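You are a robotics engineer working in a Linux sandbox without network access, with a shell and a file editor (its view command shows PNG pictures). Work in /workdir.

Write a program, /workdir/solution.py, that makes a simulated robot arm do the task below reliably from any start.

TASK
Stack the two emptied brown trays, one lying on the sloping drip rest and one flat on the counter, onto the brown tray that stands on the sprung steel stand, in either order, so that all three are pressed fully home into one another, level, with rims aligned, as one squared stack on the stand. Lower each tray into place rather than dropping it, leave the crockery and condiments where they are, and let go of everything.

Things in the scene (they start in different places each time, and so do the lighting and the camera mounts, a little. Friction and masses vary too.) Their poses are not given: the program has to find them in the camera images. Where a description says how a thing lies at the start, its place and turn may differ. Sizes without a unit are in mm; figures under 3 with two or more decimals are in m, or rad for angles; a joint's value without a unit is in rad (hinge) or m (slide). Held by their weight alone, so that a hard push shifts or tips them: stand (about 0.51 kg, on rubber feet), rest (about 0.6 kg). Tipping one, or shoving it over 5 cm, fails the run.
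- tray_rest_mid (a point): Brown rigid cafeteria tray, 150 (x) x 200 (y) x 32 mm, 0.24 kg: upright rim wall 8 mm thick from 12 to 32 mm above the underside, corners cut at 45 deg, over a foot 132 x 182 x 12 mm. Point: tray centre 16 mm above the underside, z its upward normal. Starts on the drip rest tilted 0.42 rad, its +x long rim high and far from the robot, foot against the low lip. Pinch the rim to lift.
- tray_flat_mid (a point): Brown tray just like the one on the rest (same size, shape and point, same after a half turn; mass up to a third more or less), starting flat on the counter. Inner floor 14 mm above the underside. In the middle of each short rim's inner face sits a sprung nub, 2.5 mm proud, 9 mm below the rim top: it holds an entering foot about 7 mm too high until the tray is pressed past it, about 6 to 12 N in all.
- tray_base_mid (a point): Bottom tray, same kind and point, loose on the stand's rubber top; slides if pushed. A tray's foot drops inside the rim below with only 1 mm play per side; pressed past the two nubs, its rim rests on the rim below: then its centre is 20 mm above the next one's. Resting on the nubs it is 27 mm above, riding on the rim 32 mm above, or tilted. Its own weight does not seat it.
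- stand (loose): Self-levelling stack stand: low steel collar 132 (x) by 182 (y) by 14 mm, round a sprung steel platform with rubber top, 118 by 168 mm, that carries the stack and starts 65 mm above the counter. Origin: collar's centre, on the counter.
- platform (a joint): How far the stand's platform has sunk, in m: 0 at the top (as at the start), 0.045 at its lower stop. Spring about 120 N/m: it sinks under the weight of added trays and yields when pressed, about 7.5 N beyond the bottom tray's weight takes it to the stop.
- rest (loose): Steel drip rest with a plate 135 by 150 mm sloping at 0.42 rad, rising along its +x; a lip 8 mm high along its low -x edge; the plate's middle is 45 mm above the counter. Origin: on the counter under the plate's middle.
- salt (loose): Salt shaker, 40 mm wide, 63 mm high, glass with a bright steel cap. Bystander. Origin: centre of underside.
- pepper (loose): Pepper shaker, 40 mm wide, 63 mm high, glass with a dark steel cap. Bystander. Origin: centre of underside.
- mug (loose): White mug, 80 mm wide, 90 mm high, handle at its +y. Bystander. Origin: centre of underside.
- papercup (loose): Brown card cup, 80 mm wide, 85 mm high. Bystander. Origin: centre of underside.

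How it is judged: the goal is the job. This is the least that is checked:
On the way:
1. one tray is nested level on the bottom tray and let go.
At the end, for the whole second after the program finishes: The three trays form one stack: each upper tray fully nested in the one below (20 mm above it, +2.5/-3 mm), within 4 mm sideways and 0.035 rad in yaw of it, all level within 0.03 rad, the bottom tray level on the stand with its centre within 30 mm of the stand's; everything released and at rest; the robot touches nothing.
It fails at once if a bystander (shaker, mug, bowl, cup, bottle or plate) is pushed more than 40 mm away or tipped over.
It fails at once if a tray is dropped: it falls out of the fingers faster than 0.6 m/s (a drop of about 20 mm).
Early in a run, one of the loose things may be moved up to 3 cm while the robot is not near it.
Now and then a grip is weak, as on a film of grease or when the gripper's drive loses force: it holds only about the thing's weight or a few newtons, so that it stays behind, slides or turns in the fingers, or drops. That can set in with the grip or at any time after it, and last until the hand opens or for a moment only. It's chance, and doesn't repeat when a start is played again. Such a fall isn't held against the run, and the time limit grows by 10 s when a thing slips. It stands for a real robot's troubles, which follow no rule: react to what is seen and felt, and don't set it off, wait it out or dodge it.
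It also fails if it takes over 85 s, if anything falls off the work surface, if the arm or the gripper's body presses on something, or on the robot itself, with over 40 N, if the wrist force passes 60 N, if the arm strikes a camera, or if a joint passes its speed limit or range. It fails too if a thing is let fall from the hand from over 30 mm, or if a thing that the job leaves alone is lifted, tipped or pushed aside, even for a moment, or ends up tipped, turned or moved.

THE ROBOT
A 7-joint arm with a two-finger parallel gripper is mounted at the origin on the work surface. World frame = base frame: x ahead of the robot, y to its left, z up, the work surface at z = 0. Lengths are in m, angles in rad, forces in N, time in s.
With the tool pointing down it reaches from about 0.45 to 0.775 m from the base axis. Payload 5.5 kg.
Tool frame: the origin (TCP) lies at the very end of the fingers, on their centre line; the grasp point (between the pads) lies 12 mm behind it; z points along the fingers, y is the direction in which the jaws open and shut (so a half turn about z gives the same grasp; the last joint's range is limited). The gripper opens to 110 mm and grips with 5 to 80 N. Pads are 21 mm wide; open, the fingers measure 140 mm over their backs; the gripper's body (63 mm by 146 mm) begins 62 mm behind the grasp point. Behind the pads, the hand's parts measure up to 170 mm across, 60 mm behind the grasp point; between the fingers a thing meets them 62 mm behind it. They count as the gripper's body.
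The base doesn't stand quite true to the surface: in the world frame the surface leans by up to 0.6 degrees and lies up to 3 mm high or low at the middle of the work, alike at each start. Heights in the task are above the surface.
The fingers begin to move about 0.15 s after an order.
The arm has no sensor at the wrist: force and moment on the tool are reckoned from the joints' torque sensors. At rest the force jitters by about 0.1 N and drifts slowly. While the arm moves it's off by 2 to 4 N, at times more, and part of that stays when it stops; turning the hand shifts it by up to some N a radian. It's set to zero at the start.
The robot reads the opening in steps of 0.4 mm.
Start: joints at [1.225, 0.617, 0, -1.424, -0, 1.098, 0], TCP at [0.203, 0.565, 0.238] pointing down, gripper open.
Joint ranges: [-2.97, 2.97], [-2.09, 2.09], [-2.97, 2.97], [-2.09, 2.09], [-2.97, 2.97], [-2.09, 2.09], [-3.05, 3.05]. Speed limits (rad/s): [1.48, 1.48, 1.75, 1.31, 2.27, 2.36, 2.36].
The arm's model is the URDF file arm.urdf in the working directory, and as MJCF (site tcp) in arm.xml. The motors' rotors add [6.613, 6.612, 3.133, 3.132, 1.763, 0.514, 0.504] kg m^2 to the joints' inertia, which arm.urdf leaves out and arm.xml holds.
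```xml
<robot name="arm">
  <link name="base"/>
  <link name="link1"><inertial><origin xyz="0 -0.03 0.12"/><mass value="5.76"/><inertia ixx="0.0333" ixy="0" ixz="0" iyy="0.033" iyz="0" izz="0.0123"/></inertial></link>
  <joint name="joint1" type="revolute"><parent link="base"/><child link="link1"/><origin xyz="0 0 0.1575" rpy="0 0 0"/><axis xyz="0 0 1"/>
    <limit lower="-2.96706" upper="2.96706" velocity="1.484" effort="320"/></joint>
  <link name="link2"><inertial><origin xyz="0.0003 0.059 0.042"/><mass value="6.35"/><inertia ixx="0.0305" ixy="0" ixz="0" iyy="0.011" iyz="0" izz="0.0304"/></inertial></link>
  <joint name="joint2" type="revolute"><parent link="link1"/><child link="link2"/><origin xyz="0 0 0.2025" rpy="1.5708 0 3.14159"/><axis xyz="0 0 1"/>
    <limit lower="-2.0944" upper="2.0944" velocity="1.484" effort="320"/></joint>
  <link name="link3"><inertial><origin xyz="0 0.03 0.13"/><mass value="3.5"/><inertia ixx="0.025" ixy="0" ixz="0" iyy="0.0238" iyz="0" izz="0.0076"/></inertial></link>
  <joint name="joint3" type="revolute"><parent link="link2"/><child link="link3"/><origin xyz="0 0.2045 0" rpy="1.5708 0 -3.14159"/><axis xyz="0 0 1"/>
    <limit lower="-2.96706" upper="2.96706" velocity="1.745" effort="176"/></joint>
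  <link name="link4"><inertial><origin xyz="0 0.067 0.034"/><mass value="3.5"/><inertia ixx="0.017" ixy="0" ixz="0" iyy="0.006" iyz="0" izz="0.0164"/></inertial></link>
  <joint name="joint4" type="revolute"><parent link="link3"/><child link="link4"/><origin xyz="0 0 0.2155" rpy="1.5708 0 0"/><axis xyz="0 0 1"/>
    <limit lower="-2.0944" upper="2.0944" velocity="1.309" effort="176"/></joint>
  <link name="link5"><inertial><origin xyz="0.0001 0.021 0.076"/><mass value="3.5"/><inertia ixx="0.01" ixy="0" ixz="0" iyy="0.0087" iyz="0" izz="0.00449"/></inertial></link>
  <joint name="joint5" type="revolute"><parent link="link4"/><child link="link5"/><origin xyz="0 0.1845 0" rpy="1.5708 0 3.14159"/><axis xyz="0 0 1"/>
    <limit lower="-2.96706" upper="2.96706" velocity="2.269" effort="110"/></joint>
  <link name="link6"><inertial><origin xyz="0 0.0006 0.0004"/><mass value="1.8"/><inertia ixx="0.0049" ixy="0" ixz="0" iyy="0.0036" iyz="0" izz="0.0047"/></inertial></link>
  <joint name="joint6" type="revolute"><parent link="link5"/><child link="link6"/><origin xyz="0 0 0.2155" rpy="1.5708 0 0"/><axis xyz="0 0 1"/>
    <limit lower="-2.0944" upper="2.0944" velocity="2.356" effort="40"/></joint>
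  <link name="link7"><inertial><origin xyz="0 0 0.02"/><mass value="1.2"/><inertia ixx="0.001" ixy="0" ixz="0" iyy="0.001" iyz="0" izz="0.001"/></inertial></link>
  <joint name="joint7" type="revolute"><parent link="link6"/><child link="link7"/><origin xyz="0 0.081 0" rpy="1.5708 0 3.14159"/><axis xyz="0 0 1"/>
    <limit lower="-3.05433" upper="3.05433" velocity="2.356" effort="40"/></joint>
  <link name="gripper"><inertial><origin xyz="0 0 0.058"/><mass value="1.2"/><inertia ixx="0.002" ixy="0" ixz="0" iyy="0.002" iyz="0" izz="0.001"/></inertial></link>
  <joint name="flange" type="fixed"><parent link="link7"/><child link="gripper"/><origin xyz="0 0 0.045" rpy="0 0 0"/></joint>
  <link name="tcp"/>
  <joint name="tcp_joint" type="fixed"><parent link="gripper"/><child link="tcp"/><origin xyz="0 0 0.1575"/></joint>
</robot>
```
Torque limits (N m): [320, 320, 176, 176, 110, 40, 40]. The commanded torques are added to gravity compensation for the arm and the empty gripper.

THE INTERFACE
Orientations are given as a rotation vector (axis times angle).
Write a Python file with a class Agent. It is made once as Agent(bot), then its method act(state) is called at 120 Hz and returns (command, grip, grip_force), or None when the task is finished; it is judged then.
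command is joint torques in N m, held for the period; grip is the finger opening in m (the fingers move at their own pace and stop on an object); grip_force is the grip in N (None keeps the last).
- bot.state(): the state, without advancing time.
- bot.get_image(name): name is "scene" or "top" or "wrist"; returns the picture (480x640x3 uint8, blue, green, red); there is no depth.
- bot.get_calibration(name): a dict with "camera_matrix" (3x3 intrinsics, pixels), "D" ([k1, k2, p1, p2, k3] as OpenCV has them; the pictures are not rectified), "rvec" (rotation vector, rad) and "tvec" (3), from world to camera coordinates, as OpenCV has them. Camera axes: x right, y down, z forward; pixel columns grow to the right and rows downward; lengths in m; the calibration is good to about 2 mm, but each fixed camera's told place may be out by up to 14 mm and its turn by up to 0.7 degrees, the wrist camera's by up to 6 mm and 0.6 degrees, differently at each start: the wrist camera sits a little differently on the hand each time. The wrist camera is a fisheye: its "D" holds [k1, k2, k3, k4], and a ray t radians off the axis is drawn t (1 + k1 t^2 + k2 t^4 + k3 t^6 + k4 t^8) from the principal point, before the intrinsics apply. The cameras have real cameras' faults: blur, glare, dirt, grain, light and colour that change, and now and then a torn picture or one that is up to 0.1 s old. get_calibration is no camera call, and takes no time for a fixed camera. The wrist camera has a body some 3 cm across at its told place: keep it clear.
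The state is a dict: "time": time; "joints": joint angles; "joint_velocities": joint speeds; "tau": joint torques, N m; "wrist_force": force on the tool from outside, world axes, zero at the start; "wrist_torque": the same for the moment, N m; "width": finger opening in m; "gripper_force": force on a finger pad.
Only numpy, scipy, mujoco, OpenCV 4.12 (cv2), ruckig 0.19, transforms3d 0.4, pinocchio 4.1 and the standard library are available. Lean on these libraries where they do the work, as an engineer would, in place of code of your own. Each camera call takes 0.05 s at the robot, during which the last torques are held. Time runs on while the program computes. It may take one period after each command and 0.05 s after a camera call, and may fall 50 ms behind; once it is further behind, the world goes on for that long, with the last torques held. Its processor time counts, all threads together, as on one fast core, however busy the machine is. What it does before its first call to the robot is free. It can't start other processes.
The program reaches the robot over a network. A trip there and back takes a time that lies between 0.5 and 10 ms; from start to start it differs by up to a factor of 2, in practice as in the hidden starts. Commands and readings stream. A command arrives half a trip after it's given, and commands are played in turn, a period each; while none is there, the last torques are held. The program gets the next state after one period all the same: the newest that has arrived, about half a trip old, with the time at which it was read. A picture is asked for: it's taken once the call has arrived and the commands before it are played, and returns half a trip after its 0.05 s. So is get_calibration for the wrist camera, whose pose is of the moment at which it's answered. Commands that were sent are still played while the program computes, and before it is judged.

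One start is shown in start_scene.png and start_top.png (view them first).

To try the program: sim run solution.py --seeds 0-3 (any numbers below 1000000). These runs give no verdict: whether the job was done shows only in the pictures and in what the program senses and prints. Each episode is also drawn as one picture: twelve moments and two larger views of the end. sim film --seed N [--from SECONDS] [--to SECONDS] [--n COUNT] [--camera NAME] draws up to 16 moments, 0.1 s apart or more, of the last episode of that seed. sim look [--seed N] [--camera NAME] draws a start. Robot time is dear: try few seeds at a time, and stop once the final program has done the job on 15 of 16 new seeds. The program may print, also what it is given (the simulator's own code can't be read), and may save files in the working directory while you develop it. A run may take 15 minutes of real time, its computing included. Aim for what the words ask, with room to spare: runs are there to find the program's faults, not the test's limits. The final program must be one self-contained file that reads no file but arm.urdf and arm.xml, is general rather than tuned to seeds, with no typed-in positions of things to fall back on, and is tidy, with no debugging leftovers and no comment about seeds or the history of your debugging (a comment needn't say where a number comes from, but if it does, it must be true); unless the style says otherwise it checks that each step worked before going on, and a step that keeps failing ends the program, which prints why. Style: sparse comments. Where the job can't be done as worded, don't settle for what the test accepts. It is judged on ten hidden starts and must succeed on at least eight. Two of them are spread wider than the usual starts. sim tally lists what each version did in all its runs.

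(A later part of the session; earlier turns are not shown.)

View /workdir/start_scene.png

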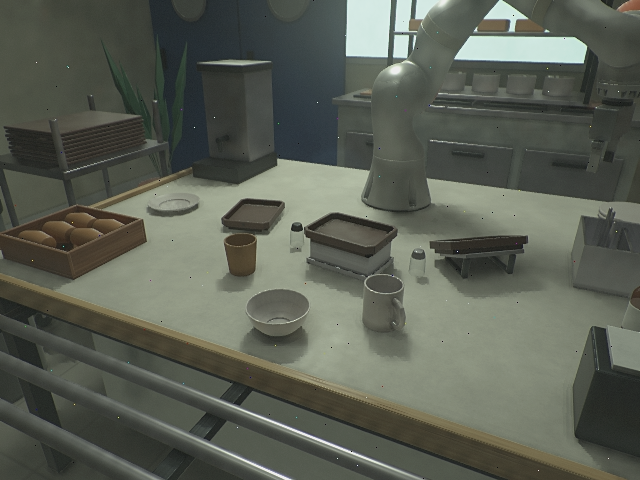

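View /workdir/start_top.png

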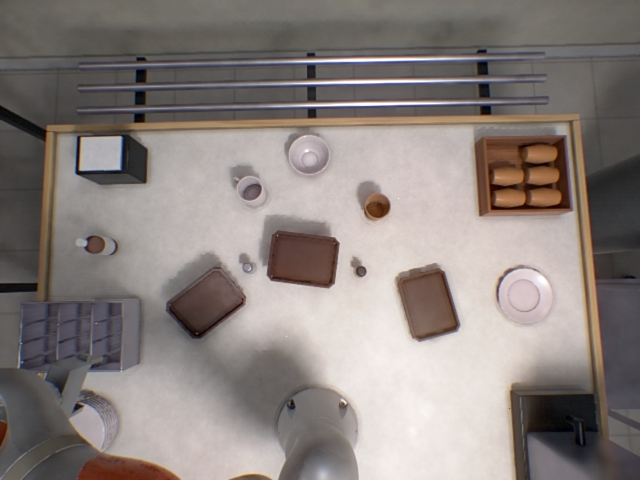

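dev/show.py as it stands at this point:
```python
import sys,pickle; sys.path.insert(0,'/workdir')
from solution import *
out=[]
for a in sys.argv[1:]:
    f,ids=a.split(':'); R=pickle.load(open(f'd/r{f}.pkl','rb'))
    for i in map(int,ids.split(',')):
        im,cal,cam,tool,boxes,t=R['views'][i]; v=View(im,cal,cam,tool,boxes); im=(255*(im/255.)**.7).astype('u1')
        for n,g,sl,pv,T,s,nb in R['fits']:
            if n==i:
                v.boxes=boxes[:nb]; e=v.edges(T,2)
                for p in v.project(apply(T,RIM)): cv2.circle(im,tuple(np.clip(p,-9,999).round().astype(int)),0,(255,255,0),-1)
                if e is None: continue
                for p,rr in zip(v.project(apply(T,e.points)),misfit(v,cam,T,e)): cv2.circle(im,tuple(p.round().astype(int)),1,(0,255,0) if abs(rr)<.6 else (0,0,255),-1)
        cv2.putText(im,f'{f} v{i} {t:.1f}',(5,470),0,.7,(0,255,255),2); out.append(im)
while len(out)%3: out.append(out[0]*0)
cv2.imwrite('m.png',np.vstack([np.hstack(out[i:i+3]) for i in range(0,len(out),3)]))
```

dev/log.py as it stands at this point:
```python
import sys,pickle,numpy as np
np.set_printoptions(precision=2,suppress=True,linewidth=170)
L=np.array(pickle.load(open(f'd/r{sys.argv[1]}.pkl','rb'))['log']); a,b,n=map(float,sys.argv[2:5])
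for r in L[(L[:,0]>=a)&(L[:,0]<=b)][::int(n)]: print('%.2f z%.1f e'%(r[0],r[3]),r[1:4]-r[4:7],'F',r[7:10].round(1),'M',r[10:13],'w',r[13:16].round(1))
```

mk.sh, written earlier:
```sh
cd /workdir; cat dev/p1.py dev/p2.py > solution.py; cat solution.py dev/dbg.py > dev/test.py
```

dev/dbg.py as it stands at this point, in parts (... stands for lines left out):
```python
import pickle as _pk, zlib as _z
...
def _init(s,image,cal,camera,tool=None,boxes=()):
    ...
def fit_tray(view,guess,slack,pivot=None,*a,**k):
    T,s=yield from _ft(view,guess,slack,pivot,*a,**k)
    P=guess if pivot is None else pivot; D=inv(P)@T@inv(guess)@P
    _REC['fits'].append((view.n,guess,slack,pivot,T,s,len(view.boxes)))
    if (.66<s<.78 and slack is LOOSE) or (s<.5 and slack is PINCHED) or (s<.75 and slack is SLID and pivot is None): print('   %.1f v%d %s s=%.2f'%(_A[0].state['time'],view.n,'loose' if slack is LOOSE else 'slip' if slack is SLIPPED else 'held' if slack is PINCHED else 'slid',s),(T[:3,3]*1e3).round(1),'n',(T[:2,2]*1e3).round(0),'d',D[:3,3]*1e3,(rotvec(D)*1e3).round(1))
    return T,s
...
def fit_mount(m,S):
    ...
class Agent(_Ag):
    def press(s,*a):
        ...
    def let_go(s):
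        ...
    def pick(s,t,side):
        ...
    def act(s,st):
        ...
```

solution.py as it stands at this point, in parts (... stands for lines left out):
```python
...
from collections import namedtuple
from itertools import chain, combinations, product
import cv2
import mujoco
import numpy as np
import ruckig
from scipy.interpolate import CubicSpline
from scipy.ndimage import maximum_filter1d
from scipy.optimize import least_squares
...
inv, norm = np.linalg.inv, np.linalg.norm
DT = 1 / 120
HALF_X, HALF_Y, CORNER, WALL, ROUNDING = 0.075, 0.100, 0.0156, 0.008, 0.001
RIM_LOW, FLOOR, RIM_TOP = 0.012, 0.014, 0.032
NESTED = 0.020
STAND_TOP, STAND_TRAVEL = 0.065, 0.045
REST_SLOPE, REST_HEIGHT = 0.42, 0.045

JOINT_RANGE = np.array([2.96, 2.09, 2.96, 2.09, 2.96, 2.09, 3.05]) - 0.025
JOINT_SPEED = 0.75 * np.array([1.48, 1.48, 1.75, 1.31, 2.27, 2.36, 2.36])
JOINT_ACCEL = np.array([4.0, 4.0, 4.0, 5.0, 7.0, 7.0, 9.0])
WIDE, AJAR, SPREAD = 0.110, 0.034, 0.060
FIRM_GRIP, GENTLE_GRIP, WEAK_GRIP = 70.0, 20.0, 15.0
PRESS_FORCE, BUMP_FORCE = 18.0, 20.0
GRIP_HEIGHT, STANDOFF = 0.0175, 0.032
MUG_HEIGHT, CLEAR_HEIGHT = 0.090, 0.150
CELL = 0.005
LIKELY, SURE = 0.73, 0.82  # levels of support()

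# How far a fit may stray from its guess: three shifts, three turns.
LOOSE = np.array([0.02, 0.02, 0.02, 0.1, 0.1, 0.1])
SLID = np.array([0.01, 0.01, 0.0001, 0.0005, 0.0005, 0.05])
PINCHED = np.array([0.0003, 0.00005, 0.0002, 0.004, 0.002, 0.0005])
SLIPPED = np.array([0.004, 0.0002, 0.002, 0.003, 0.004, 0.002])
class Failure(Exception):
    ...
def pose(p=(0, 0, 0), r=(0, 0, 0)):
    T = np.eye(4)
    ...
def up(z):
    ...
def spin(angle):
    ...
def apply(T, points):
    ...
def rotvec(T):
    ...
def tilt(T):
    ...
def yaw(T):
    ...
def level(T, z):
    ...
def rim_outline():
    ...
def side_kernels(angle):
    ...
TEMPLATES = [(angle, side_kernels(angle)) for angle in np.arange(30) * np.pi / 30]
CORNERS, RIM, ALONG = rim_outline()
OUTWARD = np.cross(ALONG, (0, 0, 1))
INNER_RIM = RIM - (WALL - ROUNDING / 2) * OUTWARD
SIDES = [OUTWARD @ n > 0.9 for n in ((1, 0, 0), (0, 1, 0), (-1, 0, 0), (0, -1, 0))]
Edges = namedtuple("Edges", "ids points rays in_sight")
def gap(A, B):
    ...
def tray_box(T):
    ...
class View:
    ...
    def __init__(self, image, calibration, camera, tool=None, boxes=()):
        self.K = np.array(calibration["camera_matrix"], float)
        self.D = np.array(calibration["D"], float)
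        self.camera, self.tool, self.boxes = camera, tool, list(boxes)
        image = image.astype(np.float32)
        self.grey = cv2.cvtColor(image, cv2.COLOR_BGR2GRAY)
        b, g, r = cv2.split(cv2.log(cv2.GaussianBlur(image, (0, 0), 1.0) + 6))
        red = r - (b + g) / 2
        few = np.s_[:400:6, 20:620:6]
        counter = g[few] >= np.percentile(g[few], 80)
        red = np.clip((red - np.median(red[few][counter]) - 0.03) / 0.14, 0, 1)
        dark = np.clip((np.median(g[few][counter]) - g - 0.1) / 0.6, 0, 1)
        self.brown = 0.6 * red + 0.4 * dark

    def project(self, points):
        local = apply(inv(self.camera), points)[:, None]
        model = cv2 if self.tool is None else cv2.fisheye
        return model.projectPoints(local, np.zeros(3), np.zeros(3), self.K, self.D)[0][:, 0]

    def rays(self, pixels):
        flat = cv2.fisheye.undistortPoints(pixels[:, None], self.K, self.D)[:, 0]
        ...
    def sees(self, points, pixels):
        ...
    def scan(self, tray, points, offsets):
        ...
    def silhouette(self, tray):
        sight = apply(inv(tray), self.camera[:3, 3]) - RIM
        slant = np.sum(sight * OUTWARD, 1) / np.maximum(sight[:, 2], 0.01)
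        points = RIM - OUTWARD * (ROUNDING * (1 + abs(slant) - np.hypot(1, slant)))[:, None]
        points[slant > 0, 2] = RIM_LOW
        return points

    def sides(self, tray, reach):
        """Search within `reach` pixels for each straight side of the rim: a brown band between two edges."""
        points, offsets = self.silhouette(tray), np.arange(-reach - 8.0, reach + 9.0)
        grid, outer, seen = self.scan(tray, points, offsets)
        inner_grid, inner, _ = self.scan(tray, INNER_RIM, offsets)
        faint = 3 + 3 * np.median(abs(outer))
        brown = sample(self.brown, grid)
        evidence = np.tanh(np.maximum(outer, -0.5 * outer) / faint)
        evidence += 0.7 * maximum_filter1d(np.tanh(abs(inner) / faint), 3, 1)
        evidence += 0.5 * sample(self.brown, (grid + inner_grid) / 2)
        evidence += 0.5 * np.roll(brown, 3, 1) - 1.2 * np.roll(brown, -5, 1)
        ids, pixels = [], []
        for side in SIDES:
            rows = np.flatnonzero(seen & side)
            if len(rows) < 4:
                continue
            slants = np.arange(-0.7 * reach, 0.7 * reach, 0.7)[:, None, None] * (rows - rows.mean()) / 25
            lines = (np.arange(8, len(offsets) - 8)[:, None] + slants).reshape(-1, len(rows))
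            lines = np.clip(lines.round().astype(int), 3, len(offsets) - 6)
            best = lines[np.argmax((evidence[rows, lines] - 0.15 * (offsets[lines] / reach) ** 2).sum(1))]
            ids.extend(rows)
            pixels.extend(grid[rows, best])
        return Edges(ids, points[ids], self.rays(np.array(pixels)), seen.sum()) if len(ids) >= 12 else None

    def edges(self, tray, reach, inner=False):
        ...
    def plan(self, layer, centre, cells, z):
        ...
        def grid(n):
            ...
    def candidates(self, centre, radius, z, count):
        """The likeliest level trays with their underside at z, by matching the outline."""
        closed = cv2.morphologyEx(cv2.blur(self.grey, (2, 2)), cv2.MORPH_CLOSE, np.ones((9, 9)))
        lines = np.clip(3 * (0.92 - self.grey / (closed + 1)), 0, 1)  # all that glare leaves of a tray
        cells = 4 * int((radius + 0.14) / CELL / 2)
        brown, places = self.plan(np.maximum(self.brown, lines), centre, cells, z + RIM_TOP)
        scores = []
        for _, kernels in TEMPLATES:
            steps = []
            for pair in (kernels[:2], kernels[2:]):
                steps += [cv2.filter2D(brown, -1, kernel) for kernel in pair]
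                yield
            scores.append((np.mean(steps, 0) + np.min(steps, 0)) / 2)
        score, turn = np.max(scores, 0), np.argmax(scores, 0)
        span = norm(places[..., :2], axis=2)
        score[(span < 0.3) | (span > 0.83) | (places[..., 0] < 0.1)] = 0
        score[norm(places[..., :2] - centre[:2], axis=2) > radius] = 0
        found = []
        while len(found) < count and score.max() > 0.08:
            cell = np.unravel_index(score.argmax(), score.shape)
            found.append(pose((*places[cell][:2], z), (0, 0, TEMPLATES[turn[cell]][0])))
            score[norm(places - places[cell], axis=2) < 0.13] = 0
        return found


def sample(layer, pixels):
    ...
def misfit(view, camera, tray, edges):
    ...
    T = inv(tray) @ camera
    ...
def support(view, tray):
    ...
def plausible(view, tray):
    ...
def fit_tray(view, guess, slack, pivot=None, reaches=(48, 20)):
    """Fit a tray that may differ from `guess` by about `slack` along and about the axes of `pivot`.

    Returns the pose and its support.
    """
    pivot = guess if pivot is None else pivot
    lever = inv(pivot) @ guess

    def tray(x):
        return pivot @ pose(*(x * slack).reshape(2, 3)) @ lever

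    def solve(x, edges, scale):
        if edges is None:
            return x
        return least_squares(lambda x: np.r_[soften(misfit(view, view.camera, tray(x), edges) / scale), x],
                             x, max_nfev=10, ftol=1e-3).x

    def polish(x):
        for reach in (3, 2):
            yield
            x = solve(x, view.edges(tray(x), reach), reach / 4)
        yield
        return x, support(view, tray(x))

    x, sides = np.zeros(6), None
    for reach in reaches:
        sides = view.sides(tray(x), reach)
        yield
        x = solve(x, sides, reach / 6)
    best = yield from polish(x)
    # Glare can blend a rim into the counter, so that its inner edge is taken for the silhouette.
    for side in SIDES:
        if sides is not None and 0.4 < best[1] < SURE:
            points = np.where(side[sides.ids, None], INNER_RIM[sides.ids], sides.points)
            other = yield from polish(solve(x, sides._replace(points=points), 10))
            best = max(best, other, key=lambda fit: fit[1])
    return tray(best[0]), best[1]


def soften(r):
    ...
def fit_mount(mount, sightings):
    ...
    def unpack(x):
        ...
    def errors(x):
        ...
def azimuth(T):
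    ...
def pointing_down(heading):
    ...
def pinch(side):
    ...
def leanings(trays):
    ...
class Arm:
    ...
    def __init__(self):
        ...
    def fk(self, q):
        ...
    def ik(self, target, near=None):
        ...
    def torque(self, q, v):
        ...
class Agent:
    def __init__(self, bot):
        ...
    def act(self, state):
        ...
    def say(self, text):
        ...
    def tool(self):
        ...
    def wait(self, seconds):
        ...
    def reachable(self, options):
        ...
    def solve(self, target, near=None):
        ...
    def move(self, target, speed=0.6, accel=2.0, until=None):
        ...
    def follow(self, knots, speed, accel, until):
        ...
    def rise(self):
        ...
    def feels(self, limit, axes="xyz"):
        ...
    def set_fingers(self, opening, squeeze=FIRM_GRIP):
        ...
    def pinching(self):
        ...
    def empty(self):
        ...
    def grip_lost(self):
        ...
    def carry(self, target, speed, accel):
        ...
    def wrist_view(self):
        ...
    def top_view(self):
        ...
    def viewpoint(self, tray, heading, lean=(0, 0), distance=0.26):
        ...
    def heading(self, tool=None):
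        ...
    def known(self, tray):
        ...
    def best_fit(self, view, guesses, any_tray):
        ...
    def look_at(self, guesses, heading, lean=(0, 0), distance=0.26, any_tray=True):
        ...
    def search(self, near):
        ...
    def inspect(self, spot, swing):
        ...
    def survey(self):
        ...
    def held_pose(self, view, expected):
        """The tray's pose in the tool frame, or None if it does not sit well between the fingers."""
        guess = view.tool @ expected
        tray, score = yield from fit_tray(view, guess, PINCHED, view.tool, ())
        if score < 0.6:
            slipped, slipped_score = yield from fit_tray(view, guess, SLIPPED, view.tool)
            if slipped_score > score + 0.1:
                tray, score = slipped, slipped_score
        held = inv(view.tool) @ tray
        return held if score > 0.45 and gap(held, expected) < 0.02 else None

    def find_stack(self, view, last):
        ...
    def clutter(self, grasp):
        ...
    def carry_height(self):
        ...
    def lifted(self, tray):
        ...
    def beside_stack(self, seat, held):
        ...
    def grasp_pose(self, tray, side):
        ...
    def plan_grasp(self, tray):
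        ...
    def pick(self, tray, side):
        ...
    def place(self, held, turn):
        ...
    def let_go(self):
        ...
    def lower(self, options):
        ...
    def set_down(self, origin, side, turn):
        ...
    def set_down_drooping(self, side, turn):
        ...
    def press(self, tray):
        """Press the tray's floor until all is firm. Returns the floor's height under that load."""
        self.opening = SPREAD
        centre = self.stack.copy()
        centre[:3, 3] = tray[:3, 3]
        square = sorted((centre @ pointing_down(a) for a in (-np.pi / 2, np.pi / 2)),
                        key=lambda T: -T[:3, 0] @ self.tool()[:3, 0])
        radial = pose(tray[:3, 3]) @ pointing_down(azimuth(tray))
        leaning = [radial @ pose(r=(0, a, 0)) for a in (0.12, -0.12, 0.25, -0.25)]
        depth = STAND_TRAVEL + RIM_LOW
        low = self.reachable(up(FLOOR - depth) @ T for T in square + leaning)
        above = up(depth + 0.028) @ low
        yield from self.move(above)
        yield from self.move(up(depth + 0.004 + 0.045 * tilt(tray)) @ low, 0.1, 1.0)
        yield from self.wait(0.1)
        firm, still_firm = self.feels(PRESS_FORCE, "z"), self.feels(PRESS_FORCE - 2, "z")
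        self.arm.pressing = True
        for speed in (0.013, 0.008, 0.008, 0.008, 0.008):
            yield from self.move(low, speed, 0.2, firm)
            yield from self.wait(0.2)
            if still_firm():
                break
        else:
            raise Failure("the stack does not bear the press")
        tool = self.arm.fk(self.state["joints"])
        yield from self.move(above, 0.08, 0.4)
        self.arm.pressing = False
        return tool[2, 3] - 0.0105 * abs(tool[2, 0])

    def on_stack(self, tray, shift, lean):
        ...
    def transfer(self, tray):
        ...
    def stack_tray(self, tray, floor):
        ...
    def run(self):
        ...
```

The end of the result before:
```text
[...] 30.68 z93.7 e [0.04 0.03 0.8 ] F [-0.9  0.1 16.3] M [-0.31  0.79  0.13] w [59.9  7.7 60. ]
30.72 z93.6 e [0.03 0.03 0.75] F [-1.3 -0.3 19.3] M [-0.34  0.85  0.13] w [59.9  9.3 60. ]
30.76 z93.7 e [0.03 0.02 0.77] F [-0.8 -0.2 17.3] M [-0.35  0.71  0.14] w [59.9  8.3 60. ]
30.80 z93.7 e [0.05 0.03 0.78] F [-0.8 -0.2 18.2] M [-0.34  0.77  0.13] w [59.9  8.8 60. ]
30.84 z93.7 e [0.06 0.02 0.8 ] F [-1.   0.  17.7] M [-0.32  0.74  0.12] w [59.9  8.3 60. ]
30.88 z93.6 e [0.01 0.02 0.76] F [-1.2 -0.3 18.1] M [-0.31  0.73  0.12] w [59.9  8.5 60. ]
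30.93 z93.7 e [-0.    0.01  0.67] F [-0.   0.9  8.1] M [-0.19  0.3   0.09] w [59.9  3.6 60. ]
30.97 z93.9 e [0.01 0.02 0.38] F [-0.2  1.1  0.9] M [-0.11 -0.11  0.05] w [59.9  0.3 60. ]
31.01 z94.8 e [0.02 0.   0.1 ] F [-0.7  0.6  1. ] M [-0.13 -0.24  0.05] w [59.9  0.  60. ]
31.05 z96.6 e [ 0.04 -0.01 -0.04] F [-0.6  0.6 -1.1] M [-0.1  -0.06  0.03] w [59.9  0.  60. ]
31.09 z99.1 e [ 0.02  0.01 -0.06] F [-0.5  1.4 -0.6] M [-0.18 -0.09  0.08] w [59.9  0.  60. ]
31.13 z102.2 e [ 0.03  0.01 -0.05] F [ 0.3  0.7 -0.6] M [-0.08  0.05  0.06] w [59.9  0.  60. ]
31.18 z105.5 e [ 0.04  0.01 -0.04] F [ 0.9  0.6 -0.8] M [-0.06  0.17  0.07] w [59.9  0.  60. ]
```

```bash
cd /workdir; python3 - <<'E'
exec(open('dev/ed.py').read())
p2.cut("        firm, still_firm =","        else:\n            raise Failure(\"the stack does not",'''        firm, still_firm = self.feels(PRESS_FORCE, "z"), self.feels(0.7 * PRESS_FORCE, "z")
        met = self.feels(0.8 * PRESS_FORCE, "z")
        self.arm.pressing = True
        for _ in range(4):
            yield from self.move(low, 0.013, 0.2, met)
            yield from self.wait(0.15)
            yield from self.move(low, 0.0015, 0.02, firm)  # slowly, as the hard contact rings
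            yield from self.wait(0.2)
            if still_firm():
                break
''')
p1.rep("PRESS_FORCE, BUMP_FORCE = 18.0, 20.0","PRESS_FORCE, BUMP_FORCE = 20.0, 20.0")
E
sh dev/mk.sh; sim run dev/test.py --seeds 201 | tee o.txt; python3 - <<'E'
import pickle,numpy as np
L=np.array(pickle.load(open('d/r0652.pkl','rb'))['log']); i=np.flatnonzero((L[:,9]>9)&(L[:,15]==60))
for g in np.split(i,np.flatnonzero(np.diff(i)>100)+1): print(L[g[0],0],L[g[0]:g[-1]:3,9].round().astype(int))
E
```

```text
seed 201: ran (49.98 s, 0.44 s of it while the program computed)
  peaks (forces smoothed over 0.04 s; joint_speed as a share of its limit): {'wrist_N': 21.11, 'joint_speed': 0.75}
  printed:
      mount [ 1.95 -1.37 -4.31] [ 0.65 -6.35 -6.17] 0.27 [array([418., 230.,  65.]), array([526., -73.,  -3.]), array([ 605., -349.,   40.])]
      press 73.6 [0. 0. 0.] [0. 0. 0.]
      pick 17.6 side 0 clutter 0.44 [527. -73.   1.] tilt 0.00
      let_go 25.3 rel 10.7 w 7.5 gf 70.0
      press 93.6 [-0.91  0.08 16.46] [ 4.  3. -1.]
     30.7 s: pressed, the tray is 20.0 mm above the one below
      pick 33.5 side 0 clutter 0.00 [ 606. -350.   44.] tilt 0.42
      let_go 43.0 rel 14.0 w 7.5 gf 70.0
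      press 113.7 [ 0.3  -0.36 14.13] [-5.  2. -4.]
     47.8 s: pressed, the tray is 20.1 mm above the one below
     48.7 s: the stack is complete
    saved d/r0652.pkl
seed 201 drawn, picture: /workdir/pics/film_33_201.png
1 run
14.5 [14 31  6  5 12 14 10 11 11 11 11 13 13 14 15 16 16 17 18 19 20 20 22 22
 20 21 20 20 20 20 20 20 17]
29.0833 [19 26  3  2 12 11  7  8  9  8  9 10 11 12 13 13 14 15 16 17 17 18 18 19
 20 21 21 23 21 21 22 21 21 21 21 21 20 13]
46.3 [11 29  3  2 10 12  9  9 10 10 10 11 11 13 14 15 15 16 16 17 18 18 19 19
 20 21 23 22 20 20 21 21 21 20 21 21 16]
```

```bash
cd /workdir; sim run solution.py --seeds 300-303 | grep -v drawn; sim run solution.py --seeds 304-307 | grep -v drawn
```

```text
seed 300: ran (50.11 s, 0.32 s of it while the program computed)
  peaks (forces smoothed over 0.04 s; joint_speed as a share of its limit): {'wrist_N': 20.8, 'joint_speed': 0.75}
  printed:
     32.8 s: pressed, the tray is 20.0 mm above the one below
     48.0 s: pressed, the tray is 19.8 mm above the one below
     48.8 s: the stack is complete
seed 301: ran (47.56 s, 0.41 s of it while the program computed)
  peaks (forces smoothed over 0.04 s; joint_speed as a share of its limit): {'wrist_N': 20.81, 'joint_speed': 0.75}
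  printed:
     29.2 s: pressed, the tray is 20.0 mm above the one below
     45.4 s: pressed, the tray is 20.2 mm above the one below
     46.3 s: the stack is complete
seed 302: ran (67.53 s, 0.38 s of it while the program computed)
  peaks (forces smoothed over 0.04 s; joint_speed as a share of its limit): {'wrist_N': 20.65, 'joint_speed': 0.75}
  printed:
     37.9 s: pressed, the tray is 20.0 mm above the one below
     52.2 s: pressed, the tray is 29.7 mm above the one below
     53.0 s: the tray is not home; taking it anew
     65.4 s: pressed, the tray is 19.9 mm above the one below
     66.2 s: the stack is complete
seed 303: ran (52.64 s, 0.59 s of it while the program computed)
  peaks (forces smoothed over 0.04 s; joint_speed as a share of its limit): {'wrist_N': 20.73, 'joint_speed': 0.75}
  printed:
     33.7 s: pressed, the tray is 20.0 mm above the one below
     50.5 s: pressed, the tray is 20.0 mm above the one below
     51.3 s: the stack is complete
4 run
seed 304: ran (38.03 s, 0.32 s of it while the program computed)
  peaks (forces smoothed over 0.04 s; joint_speed as a share of its limit): {'wrist_N': 5.99, 'joint_speed': 0.75}
  printed:
    Stopped at 36.7 s: only 2 of the three trays can be found
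seed 305: ran (51.68 s, 0.43 s of it while the program computed)
  peaks (forces smoothed over 0.04 s; joint_speed as a share of its limit): {'wrist_N': 20.42, 'joint_speed': 0.75}
  printed:
     32.6 s: pressed, the tray is 20.0 mm above the one below
     49.5 s: pressed, the tray is 19.9 mm above the one below
     50.4 s: the stack is complete
seed 306: ran (47.35 s, 0.38 s of it while the program computed)
  peaks (forces smoothed over 0.04 s; joint_speed as a share of its limit): {'wrist_N': 20.63, 'joint_speed': 0.75}
  printed:
     30.0 s: pressed, the tray is 20.0 mm above the one below
     45.2 s: pressed, the tray is 19.7 mm above the one below
     46.0 s: the stack is complete
seed 307: ran (49.48 s, 0.46 s of it while the program computed)
  peaks (forces smoothed over 0.04 s; joint_speed as a share of its limit): {'wrist_N': 19.85, 'joint_speed': 0.75}
  printed:
     30.7 s: pressed, the tray is 20.0 mm above the one below
     47.3 s: pressed, the tray is 20.0 mm above the one below
     48.2 s: the stack is complete
4 run
```

```bash
cd /workdir; sed -i 's/if (.66<s<.78 and slack is LOOSE) or (s<.5 and slack is PINCHED) or (s<.75 and slack is SLID and pivot is None):/if slack is PINCHED or slack is SLIPPED or (slack is SLID and pivot is None):/' dev/dbg.py; sh dev/mk.sh; cat > dev/best.py <<'E'
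import sys,pickle,numpy as np
R=pickle.load(open(sys.argv[1],'rb'))
for n in range(1,len(R['views'])):
    F=[f for f in R['fits'] if f[0]==n]
    if F: f=max(F,key=lambda f:f[5]); print(n,len(F),'%.2f'%f[5],(f[4][:3,3]*1e3).round(1),f[4][:2,2].round(2))
E
for s in 304 302; do sim run dev/test.py --seeds $s | tee o.txt; python3 dev/best.py $(grep -o 'd/r.*pkl' o.txt); done
```

```text
seed 304: ran (38.37 s, 0.25 s of it while the program computed)
  peaks (forces smoothed over 0.04 s; joint_speed as a share of its limit): {'wrist_N': 6.02, 'joint_speed': 0.75}
  printed:
    Stopped at 37.1 s: only 2 of the three trays can be found
    saved d/r9461.pkl
seed 304 drawn, picture: /workdir/pics/film_42_304.png
1 run
1 1 0.90 [365.6 254.1  64.9] [-0.01  0.  ]
2 1 0.92 [369.1 253.5  64.7] [0.   0.01]
3 18 0.61 [574.9  52.6  24.2] [-0.02  0.01]
4 18 0.58 [575.8  54.2  24.8] [-0.04  0.06]
5 18 0.59 [574.2  56.8  27.7] [ 0.02 -0.05]
6 1 0.91 [ 366.8 -327.2   40.8] [-0.37  0.15]
7 1 0.86 [ 367.9 -322.9   41.8] [-0.39  0.15]
8 14 0.68 [300.7 588.9  73.3] [-0.01 -0.  ]
9 10 0.38 [306.7 648.6 105.5] [-0.14 -0.35]
10 10 0.52 [302.2 656.5  70.8] [-0.07 -0.02]
11 4 0.19 [361.  448.1  17.3] [ 0.2  -0.21]
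12 4 0.21 [355.  447.6  26.8] [-0.02 -0.29]
13 4 0.20 [360.1 446.2   3.3] [-0.34 -0.05]
14 10 0.14 [ 435.2 -195.3   47. ] [-0.32 -0.47]
15 10 0.19 [ 406.3 -178.1  -64. ] [-0.36 -0.15]
16 10 0.13 [ 418.9 -195.1  -32.6] [0.29 0.32]
seed 302: ran (54.52 s, 0.35 s of it while the program computed)
  peaks (forces smoothed over 0.04 s; joint_speed as a share of its limit): {'wrist_N': 21.61, 'joint_speed': 0.75}
  printed:
      mount [ 0.44 -6.01 -4.28] [ 2.51 -5.47 -2.76] 0.24 [array([522., 319.,  65.]), array([461., -66.,  42.]), array([ 531., -433.,   -4.])]
      press 74.2 [ 0.  0. -0.] [0. 0. 0.]
      pick 23.6 side 0 clutter 0.09 [ 534. -439.    0.] tilt 0.01
       27.0 v10 held s=0.78 [ 534.  -439.3  121.2] n [-3.  4.] d [-0.2  -0.04  0.07] [ 5.5 -0.3  0.5]
       29.5 v11 held s=0.74 [459.5 304.8 122.2] n [3. 4.] d [ 0.07  0.02 -0.  ] [0.  0.  0.3]
       29.6 v11 slid s=0.86 [529.3 318.9  69.5] n [3. 4.] d [ 0.24 -0.17  0.  ] [ 0.1 -0.  -2.1]
      let_go 32.4 rel 10.2 w 7.5 gf 70.0
      press 94.1 [ 0.2   0.34 10.65] [ 9. -2. -1.]
     37.4 s: pressed, the tray is 20.0 mm above the one below
      pick 39.7 side 0 clutter 0.00 [464. -60.  47.] tilt 0.42
       43.5 v15 held s=0.58 [464.1 -60.2 126.3] n [-5. -1.] d [0.12 0.07 0.13] [ 5.3  0.4 -0.1]
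       43.7 v15 slip s=0.82 [464.4 -59.6 121.6] n [-2. -4.] d [-0.2  -0.4   5.06] [ 3.3 -3.7  1.3]
       45.1 v16 held s=0.77 [460.  305.2 126.9] n [-0. -5.] d [0.16 0.04 0.03] [-0.  -0.  -0.1]
       45.2 v16 slid s=0.94 [529.8 319.2  80.2] n [-1. -6.] d [ 0.1  -0.17  0.  ] [ 0.  -0.   0.4]
      let_go 47.5 rel 22.8 w 7.5 gf 69.3
      press 114.0 [-0.25  0.1  19.85] [-6.  3. -3.]
     52.4 s: pressed, the tray is 19.9 mm above the one below
     53.2 s: the stack is complete
    saved d/re2ef.pkl
seed 302 drawn, picture: /workdir/pics/film_43_302.png
1 run
1 1 0.95 [527.7 311.5  67. ] [-0.    0.01]
2 1 0.94 [522.4 318.7  65. ] [0.01 0.  ]
3 1 0.92 [457.7 -55.5  44.5] [-0.4  -0.09]
4 16 0.63 [456.6 -65.7  42.1] [-0.45 -0.1 ]
5 6 0.78 [460.6 -66.   41.9] [-0.4  -0.09]
6 2 0.93 [ 525.8 -441.5   -1.8] [ 0.01 -0.  ]
7 1 0.94 [ 530.6 -433.1   -4.3] [ 0.01 -0.01]
8 1 0.95 [529.1 319.1  69.5] [0. 0.]
9 1 0.94 [ 5.337e+02 -4.394e+02  1.000e-01] [ 0.   -0.01]
10 1 0.78 [ 534.  -439.3  121.2] [-0.  0.]
11 2 0.86 [529.3 318.9  69.5] [0. 0.]
12 1 0.90 [529.6 319.3  80.1] [ 0.   -0.01]
13 1 0.90 [529.7 319.4  80.2] [-0.   -0.01]
14 1 0.92 [464.1 -60.   46.8] [-0.4  -0.09]
15 2 0.82 [464.4 -59.6 121.6] [-0. -0.]
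16 2 0.94 [529.8 319.2  80.2] [-0.   -0.01]
17 1 0.94 [529.5 319.2 100. ] [0. 0.]
18 1 0.94 [529.5 319.2 100.1] [0. 0.]
```

```bash
cd /workdir; python3 dev/show.py 9461:0,3,4 e2ef:4,10,15; python3 - <<'E'
import pickle,cv2,numpy as np
R=pickle.load(open('d/r9461.pkl','rb'))
f=lambda i:cv2.resize((255*(R['views'][i][0][:400,80:560]/255.)**.7).astype('u1'),None,fx=2,fy=2,interpolation=cv2.INTER_CUBIC)
cv2.imwrite('m.png',np.vstack([cv2.imread('m.png'),np.hstack([f(3),f(5)])]))
E
python3 dev/log.py e2ef 41.2 43.3 8
```

View /workdir/m.png

```text
41.20 z93.6 e [-0.02 -0.01 -0.02] F [-0.5  1.2  0.1] M [-0.21  0.39 -0.01] w [33.9  0.  34. ]
41.27 z92.0 e [ 0.02  0.01 -0.  ] F [-0.1  0.2  0.5] M [-0.05  0.48  0.02] w [33.9  0.  34. ]
41.33 z91.6 e [-0.    0.01  0.02] F [-0.8 -0.1  1. ] M [-0.05  0.4   0.05] w [33.9  0.  34. ]
41.40 z91.6 e [ 0.02 -0.02  0.02] F [-0.7  0.2  1. ] M [-0.06  0.41  0.05] w [33.9  0.   0. ]
41.47 z91.6 e [0.01 0.   0.  ] F [-0.8  0.1  0.7] M [-0.07  0.4   0.04] w [33.9  0.   0. ]
41.53 z91.6 e [-0.01 -0.02 -0.02] F [-0.8 -0.2  1.1] M [-0.06  0.4   0.01] w [32.3  0.   0. ]
41.60 z91.6 e [-0.01  0.01 -0.01] F [-0.4  0.2  0.9] M [-0.1  0.4  0. ] w [14.2  0.   0. ]
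41.67 z91.6 e [ 0.01  0.   -0.03] F [-0.3  0.3 -0.2] M [-0.03  0.3   0.04] w [ 8.7 19.8  0. ]
41.73 z91.5 e [-0.01 -0.01 -0.05] F [-0.1  0.5  0.2] M [-0.03  0.23  0.01] w [ 8.7 19.8  0. ]
41.80 z91.6 e [ 0.14 -0.02  0.02] F [3.3 1.8 1.8] M [ 0.13 -0.58  0.03] w [ 8.3 68.3  0. ]
41.87 z91.7 e [ 0.19 -0.08  0.12] F [-1.7  0.6  1.7] M [-0.31  0.43 -0.07] w [ 7.5 69.3  0. ]
41.93 z91.6 e [-0.09 -0.03  0.01] F [-1.7  0.7  1.3] M [-0.28  0.4  -0.07] w [ 7.5 69.3  0. ]
42.00 z91.6 e [-0.14 -0.05 -0.02] F [-1.5  0.4  2. ] M [-0.28  0.44 -0.07] w [ 7.5 69.3  0. ]
42.07 z91.5 e [-0.15 -0.05 -0.04] F [-1.9  0.3  1.9] M [-0.28  0.5  -0.05] w [ 7.5 69.3  0. ]
42.13 z91.6 e [-0.12 -0.02 -0.05] F [-1.9  0.3  0.6] M [-0.32  0.47 -0.04] w [ 7.5 69.3  0. ]
42.20 z92.4 e [-0.16  0.07 -0.16] F [-0.2  0.6 -5.2] M [-0.18  0.41 -0.01] w [ 7.5 69.3  0. ]
42.27 z96.4 e [-0.17  0.13 -0.22] F [ 0.6  0.5 -6.2] M [-0.18  0.43 -0.03] w [ 7.5 69.3  0. ]
42.33 z103.4 e [-0.08  0.1  -0.09] F [-0.2  1.  -4.1] M [-0.23  0.37 -0.04] w [ 7.5 69.3  0. ]
42.40 z111.3 e [ 0.01  0.02 -0.  ] F [-0.4  1.3 -2.8] M [-0.28  0.39 -0.05] w [ 7.5 69.3  0. ]
42.47 z117.6 e [0.04 0.04 0.02] F [-1.1  0.4 -1.3] M [-0.14  0.28  0.03] w [ 7.5 69.3  0. ]
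42.53 z120.5 e [-0.02  0.02 -0.05] F [-0.8  0.8 -2.2] M [-0.24  0.31 -0.02] w [ 7.5 69.3  0. ]
42.60 z121.1 e [-0.02  0.02 -0.07] F [-1.   1.1 -3.8] M [-0.26  0.27  0.  ] w [ 7.5 69.3  0. ]
42.67 z121.2 e [-0.07  0.03 -0.04] F [-2.3  1.1 -4.3] M [-0.23  0.32  0.01] w [ 7.5 69.3  0. ]
42.73 z122.1 e [-0.05 -0.01 -0.01] F [-2.9  0.9 -5.2] M [-0.2   0.35  0.03] w [ 7.5 69.3  0. ]
42.80 z124.4 e [ 0.02 -0.08  0.03] F [-2.7 -0.  -4.8] M [-0.19  0.34  0.02] w [ 7.5 69.3  0. ]
42.87 z128.1 e [ 0.09 -0.07  0.02] F [-3.5  0.8 -4.4] M [-0.4   0.07  0.01] w [ 7.5 69.3  0. ]
42.93 z132.6 e [ 0.19 -0.03  0.03] F [-1.1  0.1 -3.8] M [-0.34 -0.02  0.02] w [ 7.5 69.3  0. ]
43.00 z137.2 e [0.21 0.03 0.01] F [-0.4 -0.4 -2.5] M [-0.1  -0.28  0.06] w [ 7.5 69.3  0. ]
43.07 z140.9 e [0.17 0.09 0.  ] F [ 1.4  0.6 -3.1] M [-0.03 -0.31  0.04] w [ 7.5 69.3  0. ]
43.13 z143.2 e [0.09 0.03 0.03] F [ 0.2  3.1 -3.1] M [-0.26 -0.49  0.05] w [ 7.5 69.3  0. ]
43.20 z144.2 e [-0.02 -0.02  0.01] F [ 1.   2.2 -2.8] M [-0.1  -0.31 -0.01] w [ 7.5 69.3  0. ]
43.27 z144.3 e [-0.06 -0.08  0.04] F [-0.7  1.4 -4.8] M [-0.2  -0.32  0.01] w [ 7.5 69.3  0. ]
```

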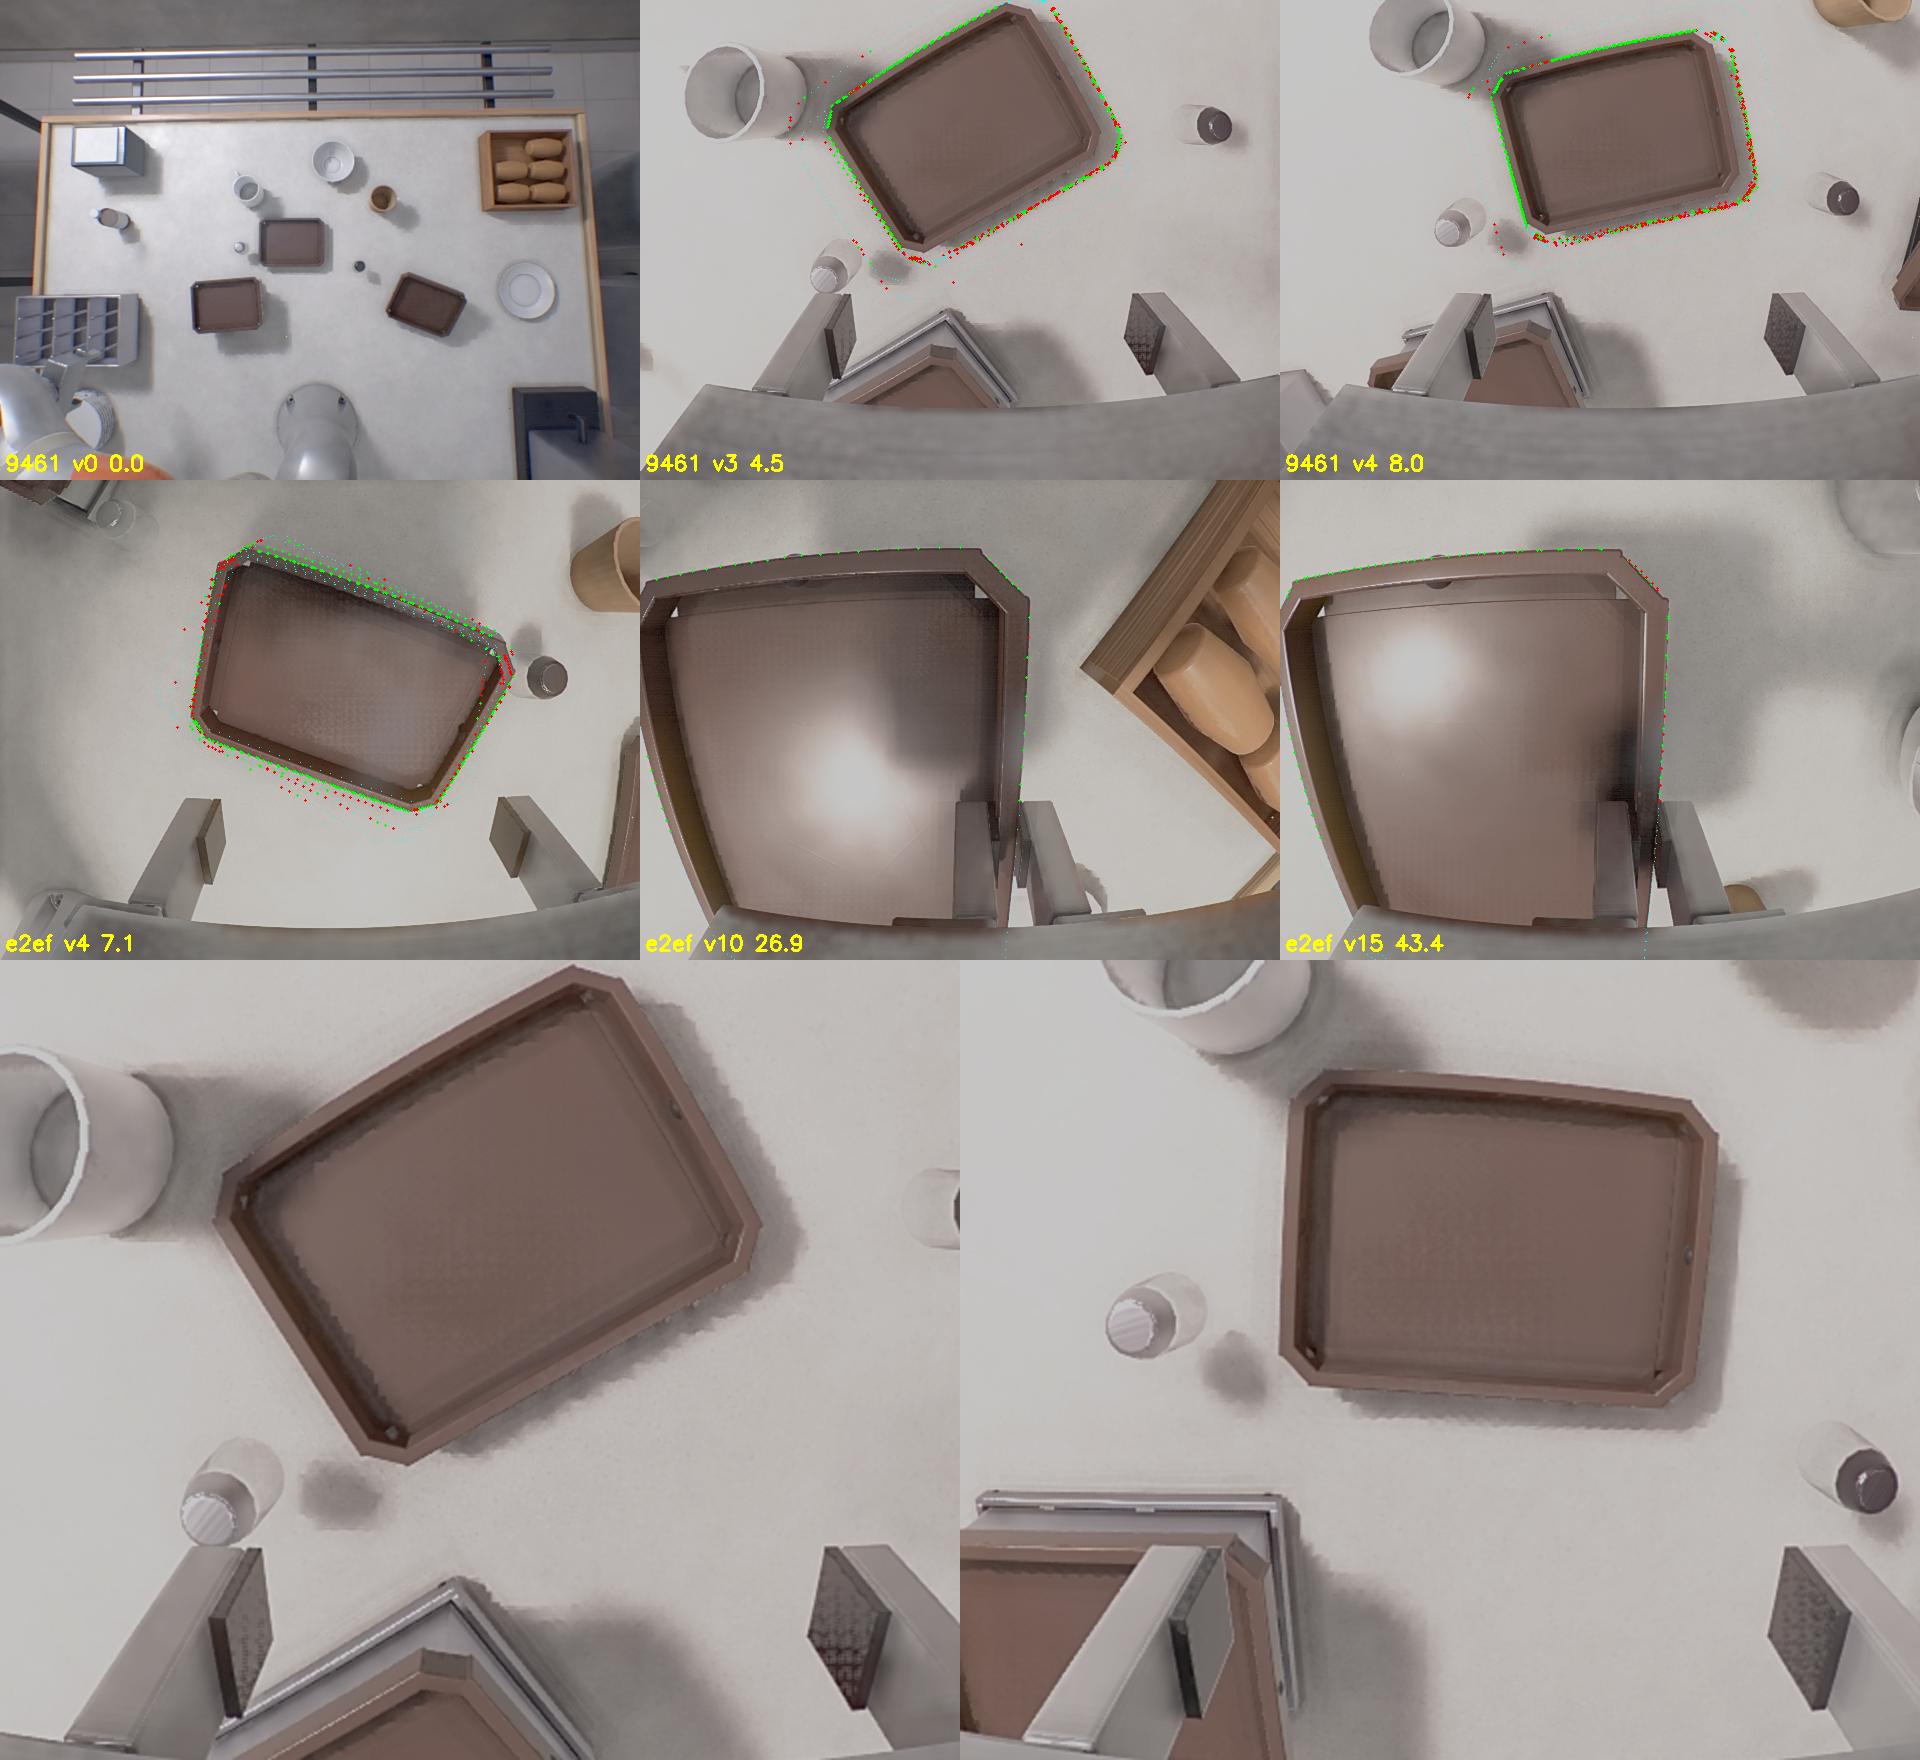

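```bash
cd /workdir; cat > dev/bench.py <<'E'
import sys,pickle,glob,types,numpy as np
from multiprocessing import Pool
src=open('solution.py').read()
def load(reps):
    s=src
    for a,b in reps: assert a in s,a; s=s.replace(a,b)
    m=types.ModuleType('m'); exec(s,m.__dict__); return m
def run(g):
    try:
        while 1: next(g)
    except StopIteration as e: return e.value
S=load([])
try: C=pickle.load(open('d/cases.bin','rb'))
except Exception:
    C=[]
    for f in sorted(glob.glob('d/r*.pkl')):
        R=pickle.load(open(f,'rb'))
        for n in range(1,len(R['views'])):
            F=[x for x in R['fits'] if x[0]==n and x[2][2]>.01]
            if not F: continue
            b=max(F,key=lambda x:x[5]); v=S.View(*R['views'][n][:5]); T,s=run(S.fit_tray(v,b[4],S.LOOSE,None,()))
            if .55<s<.8:
                rng=np.random.default_rng(0); G=[x[4] for x in R['fits'] if x[5]>.77 and S.gap(x[4],T)<.04][:4]
                if '9461' in f: G=[S.level(T,0)@S.pose(np.r_[rng.normal(size=2)*.007,0]) for _ in range(25)]
                T,s=max([(T,s)]+[run(S.fit_tray(v,g,S.LOOSE,None,(6,))) for g in G],key=lambda a:a[1])
            if s>.77 and S.plausible(v,T): C.append((f[3:7]+':%d'%n,R['views'][n][:5],T))
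    pickle.dump(C,open('d/cases.bin','wb'))
exec(open(sys.argv[1]).read())
def ev(k):
    M=load(VAR[k]); rng=np.random.default_rng(1); o=[]
    for name,a,T in C:
        v=M.View(*a)
        for _ in range(3):
            t,s=run(M.fit_tray(v,T@M.pose(*(rng.normal(size=6)*[.008,.008,.008,.05,.05,.04]).reshape(2,3)),M.LOOSE)); o.append((name,M.gap(t,T)<.0015,s))
    return o
with Pool(4) as p:
    for k,o in zip(VAR,p.map(ev,VAR)):
        bad=[a for a in o if not a[1]]; N=[a[0] for a in bad]
        print(k,len(bad),'/',len(o),'accepted-wrong',sum(a[2]>.73 for a in bad),{n:N.count(n) for n in N if N.count(n)>1})
E
cat > dev/v1.py <<'E'
R=lambda x:("- 0.03) / 0.14","- 0.03) / %g"%x)
D=("0.6 * red + 0.4 * dark","0.85 * red + 0.15 * dark")
SH=("        faint = 3 +","        outer, inner = (g - (np.roll(g, 3, 1) + np.roll(g, -3, 1)) / 2 for g in (outer, inner))\n        faint = 3 +")
FA=lambda x:("faint = 3 +","faint = %g +"%x)
VAR=dict(base=[],r25=[R(.25)],r35=[R(.35)],r25d=[R(.25),D],r35d=[R(.35),D],sh=[SH],r25sh=[R(.25),SH],r25dsh=[R(.25),D,SH],r35dsh=[R(.35),D,SH],r25dsh8=[R(.25),D,SH,FA(8)],r35dsh8=[R(.35),D,SH,FA(8)],r25d8=[R(.25),D,FA(8)])
E
OMP_NUM_THREADS=1 python3 dev/bench.py dev/v1.py
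```

```text
base 16 / 630 accepted-wrong 3 {'9461:3': 3, '9461:4': 3, '9461:5': 3, 'e2ef:4': 3, 'e2ef:7': 2}
r25 13 / 630 accepted-wrong 2 {'9461:3': 3, '9461:4': 3, '9461:5': 2, 'e2ef:4': 3}
r35 16 / 630 accepted-wrong 3 {'9461:3': 3, '9461:4': 3, '9461:5': 3, 'e2ef:4': 3, 'e2ef:7': 3}
r25d 9 / 630 accepted-wrong 2 {'da63:1': 3, 'e2ef:4': 3}
r35d 4 / 630 accepted-wrong 0 {'e2ef:4': 3}
sh 16 / 630 accepted-wrong 2 {'9461:4': 3, '9461:5': 3, 'd870:4': 3, 'd870:13': 2, 'e2ef:4': 2, 'e2ef:6': 2}
r25sh 8 / 630 accepted-wrong 0 {'d870:4': 3, 'e2ef:4': 3}
r25dsh 10 / 630 accepted-wrong 2 {'d870:4': 3, 'e2ef:4': 3}
r35dsh 8 / 630 accepted-wrong 1 {'d870:4': 3, 'e2ef:4': 3}
r25dsh8 10 / 630 accepted-wrong 1 {'d870:4': 3, 'd9b1:1': 2, 'e2ef:4': 3, 'e2ef:6': 2}
r35dsh8 6 / 630 accepted-wrong 0 {'d870:4': 3, 'e2ef:4': 3}
r25d8 5 / 630 accepted-wrong 1 {'e2ef:4': 3}
```

```bash
cd /workdir; python3 - <<'E'
exec(open('dev/ed.py').read())
p1.cut("        red = np.clip((red","\n    def project",'''        self.red = red - np.median(red[few][counter]) - 0.03
        self.dark = np.clip((np.median(g[few][counter]) - g - 0.1) / 0.6, 0, 1)
        self.brown = 0.85 * np.clip(self.red / 0.35, 0, 1) + 0.15 * self.dark
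''')
p1.rep("        brown, places = self.plan(np.maximum(self.brown, lines)","        brownish = 0.6 * np.clip(self.red / 0.14, 0, 1) + 0.4 * self.dark\n        brown, places = self.plan(np.maximum(brownish, lines)")
p1.rep("def sides(self, tray, reach):","def sides(self, tray, reach, sharp_only):")
p1.rep("        faint = 3 +","        if sharp_only:\n            outer, inner = (g - (np.roll(g, 3, 1) + np.roll(g, -3, 1)) / 2 for g in (outer, inner))\n        faint = 3 +")
p1.cut("    x, sides = np.zeros(6), None","    return tray(best[0])",'''    def search(sharp_only):
        x, sides = np.zeros(6), None
        for reach in reaches:
            sides = view.sides(tray(x), reach, sharp_only)
            yield
            x = solve(x, sides, reach / 6)
        best = yield from polish(x)
        # Glare can blend a rim into the counter, so that its inner edge is taken for the silhouette.
        for side in SIDES:
            if sides is not None and 0.4 < best[1] < SURE:
                points = np.where(side[sides.ids, None], INNER_RIM[sides.ids], sides.points)
                other = yield from polish(solve(x, sides._replace(points=points), 10))
                best = max(best, other, key=lambda fit: fit[1])
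        return best

    best = yield from search(False)
    if reaches and 0.45 < best[1] < SURE:
        best = max(best, (yield from search(True)), key=lambda fit: fit[1])
''')
p2.rep("        if score < 0.6:\n            slipped","        if score < LIKELY:\n            slipped")
p2.rep("slipped_score > score + 0.1:","slipped_score > score + 0.08:")
E
sh dev/mk.sh; echo "VAR=dict(base=[])" > dev/v2.py; OMP_NUM_THREADS=1 python3 dev/bench.py dev/v2.py; sim run dev/test.py --seeds 304
```

```text
base 3 / 630 accepted-wrong 0 {'e2ef:4': 3}
seed 304: ran (50.03 s, 0.46 s of it while the program computed)
  peaks (forces smoothed over 0.04 s; joint_speed as a share of its limit): {'wrist_N': 21.66, 'joint_speed': 0.75}
  printed:
      mount [ 3.8   2.88 -3.59] [-1.22 -5.28 -5.11] 0.36 [array([369., 253.,  65.]), array([578.,  64.,  -0.]), array([ 367., -328.,   41.])]
      press 73.9 [ 0. -0.  0.] [0. 0. 0.]
      pick 18.9 side 0 clutter 0.00 [577.  60.   3.] tilt 0.00
       22.2 v9 held s=0.50 [577.2  59.8 118.7] n [-9.  1.] d [0.11 0.09 0.14] [ 8.8  0.6 -0.6]
       22.5 v9 slip s=0.67 [576.8  59.9 118.2] n [-1. -0.] d [-0.13  0.31  1.22] [ 1.3 -0.2 -2.8]
       24.0 v10 held s=0.57 [298.  235.5 119.3] n [-1.  1.] d [-0.08 -0.    0.14] [4.9 0.2 0.2]
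       24.3 v10 slip s=0.80 [298.2 236.  115.9] n [3. 1.] d [-0.44 -0.31  3.9 ] [0.5 0.  2. ]
       24.3 v10 slid s=0.87 [367.4 252.   68.9] n [4. 1.] d [0.37 0.35 0.  ] [-0.  -0.  -2.2]
      let_go 27.0 rel 16.8 w 7.5 gf 70.0
      press 93.9 [-0.18 -0.33 10.69] [-3. -3. -1.]
     31.9 s: pressed, the tray is 20.0 mm above the one below
      pick 34.8 side 0 clutter 0.00 [ 365. -325.   45.] tilt 0.42
       38.7 v14 held s=0.79 [ 364.8 -325.   125.9] n [-2.  1.] d [-0.26 -0.03 -0.04] [ 2.3 -0.4 -0. ]
       40.8 v15 held s=0.84 [298.2 235.5 126.1] n [1. 3.] d [-0.02  0.05  0.06] [-0.2  0.5 -0.1]
       40.8 v15 slid s=0.84 [367.6 252.1  79.6] n [1. 3.] d [0.21 0.29 0.01] [-0.  -0.  -2.4]
      let_go 43.0 rel 19.6 w 7.5 gf 70.0
      press 113.7 [-0.08 -0.27 20.13] [ 2.  1. -0.]
     47.9 s: pressed, the tray is 19.9 mm above the one below
     48.7 s: the stack is complete
    saved d/r9461.pkl
seed 304 drawn, picture: /workdir/pics/film_44_304.png
1 run
```

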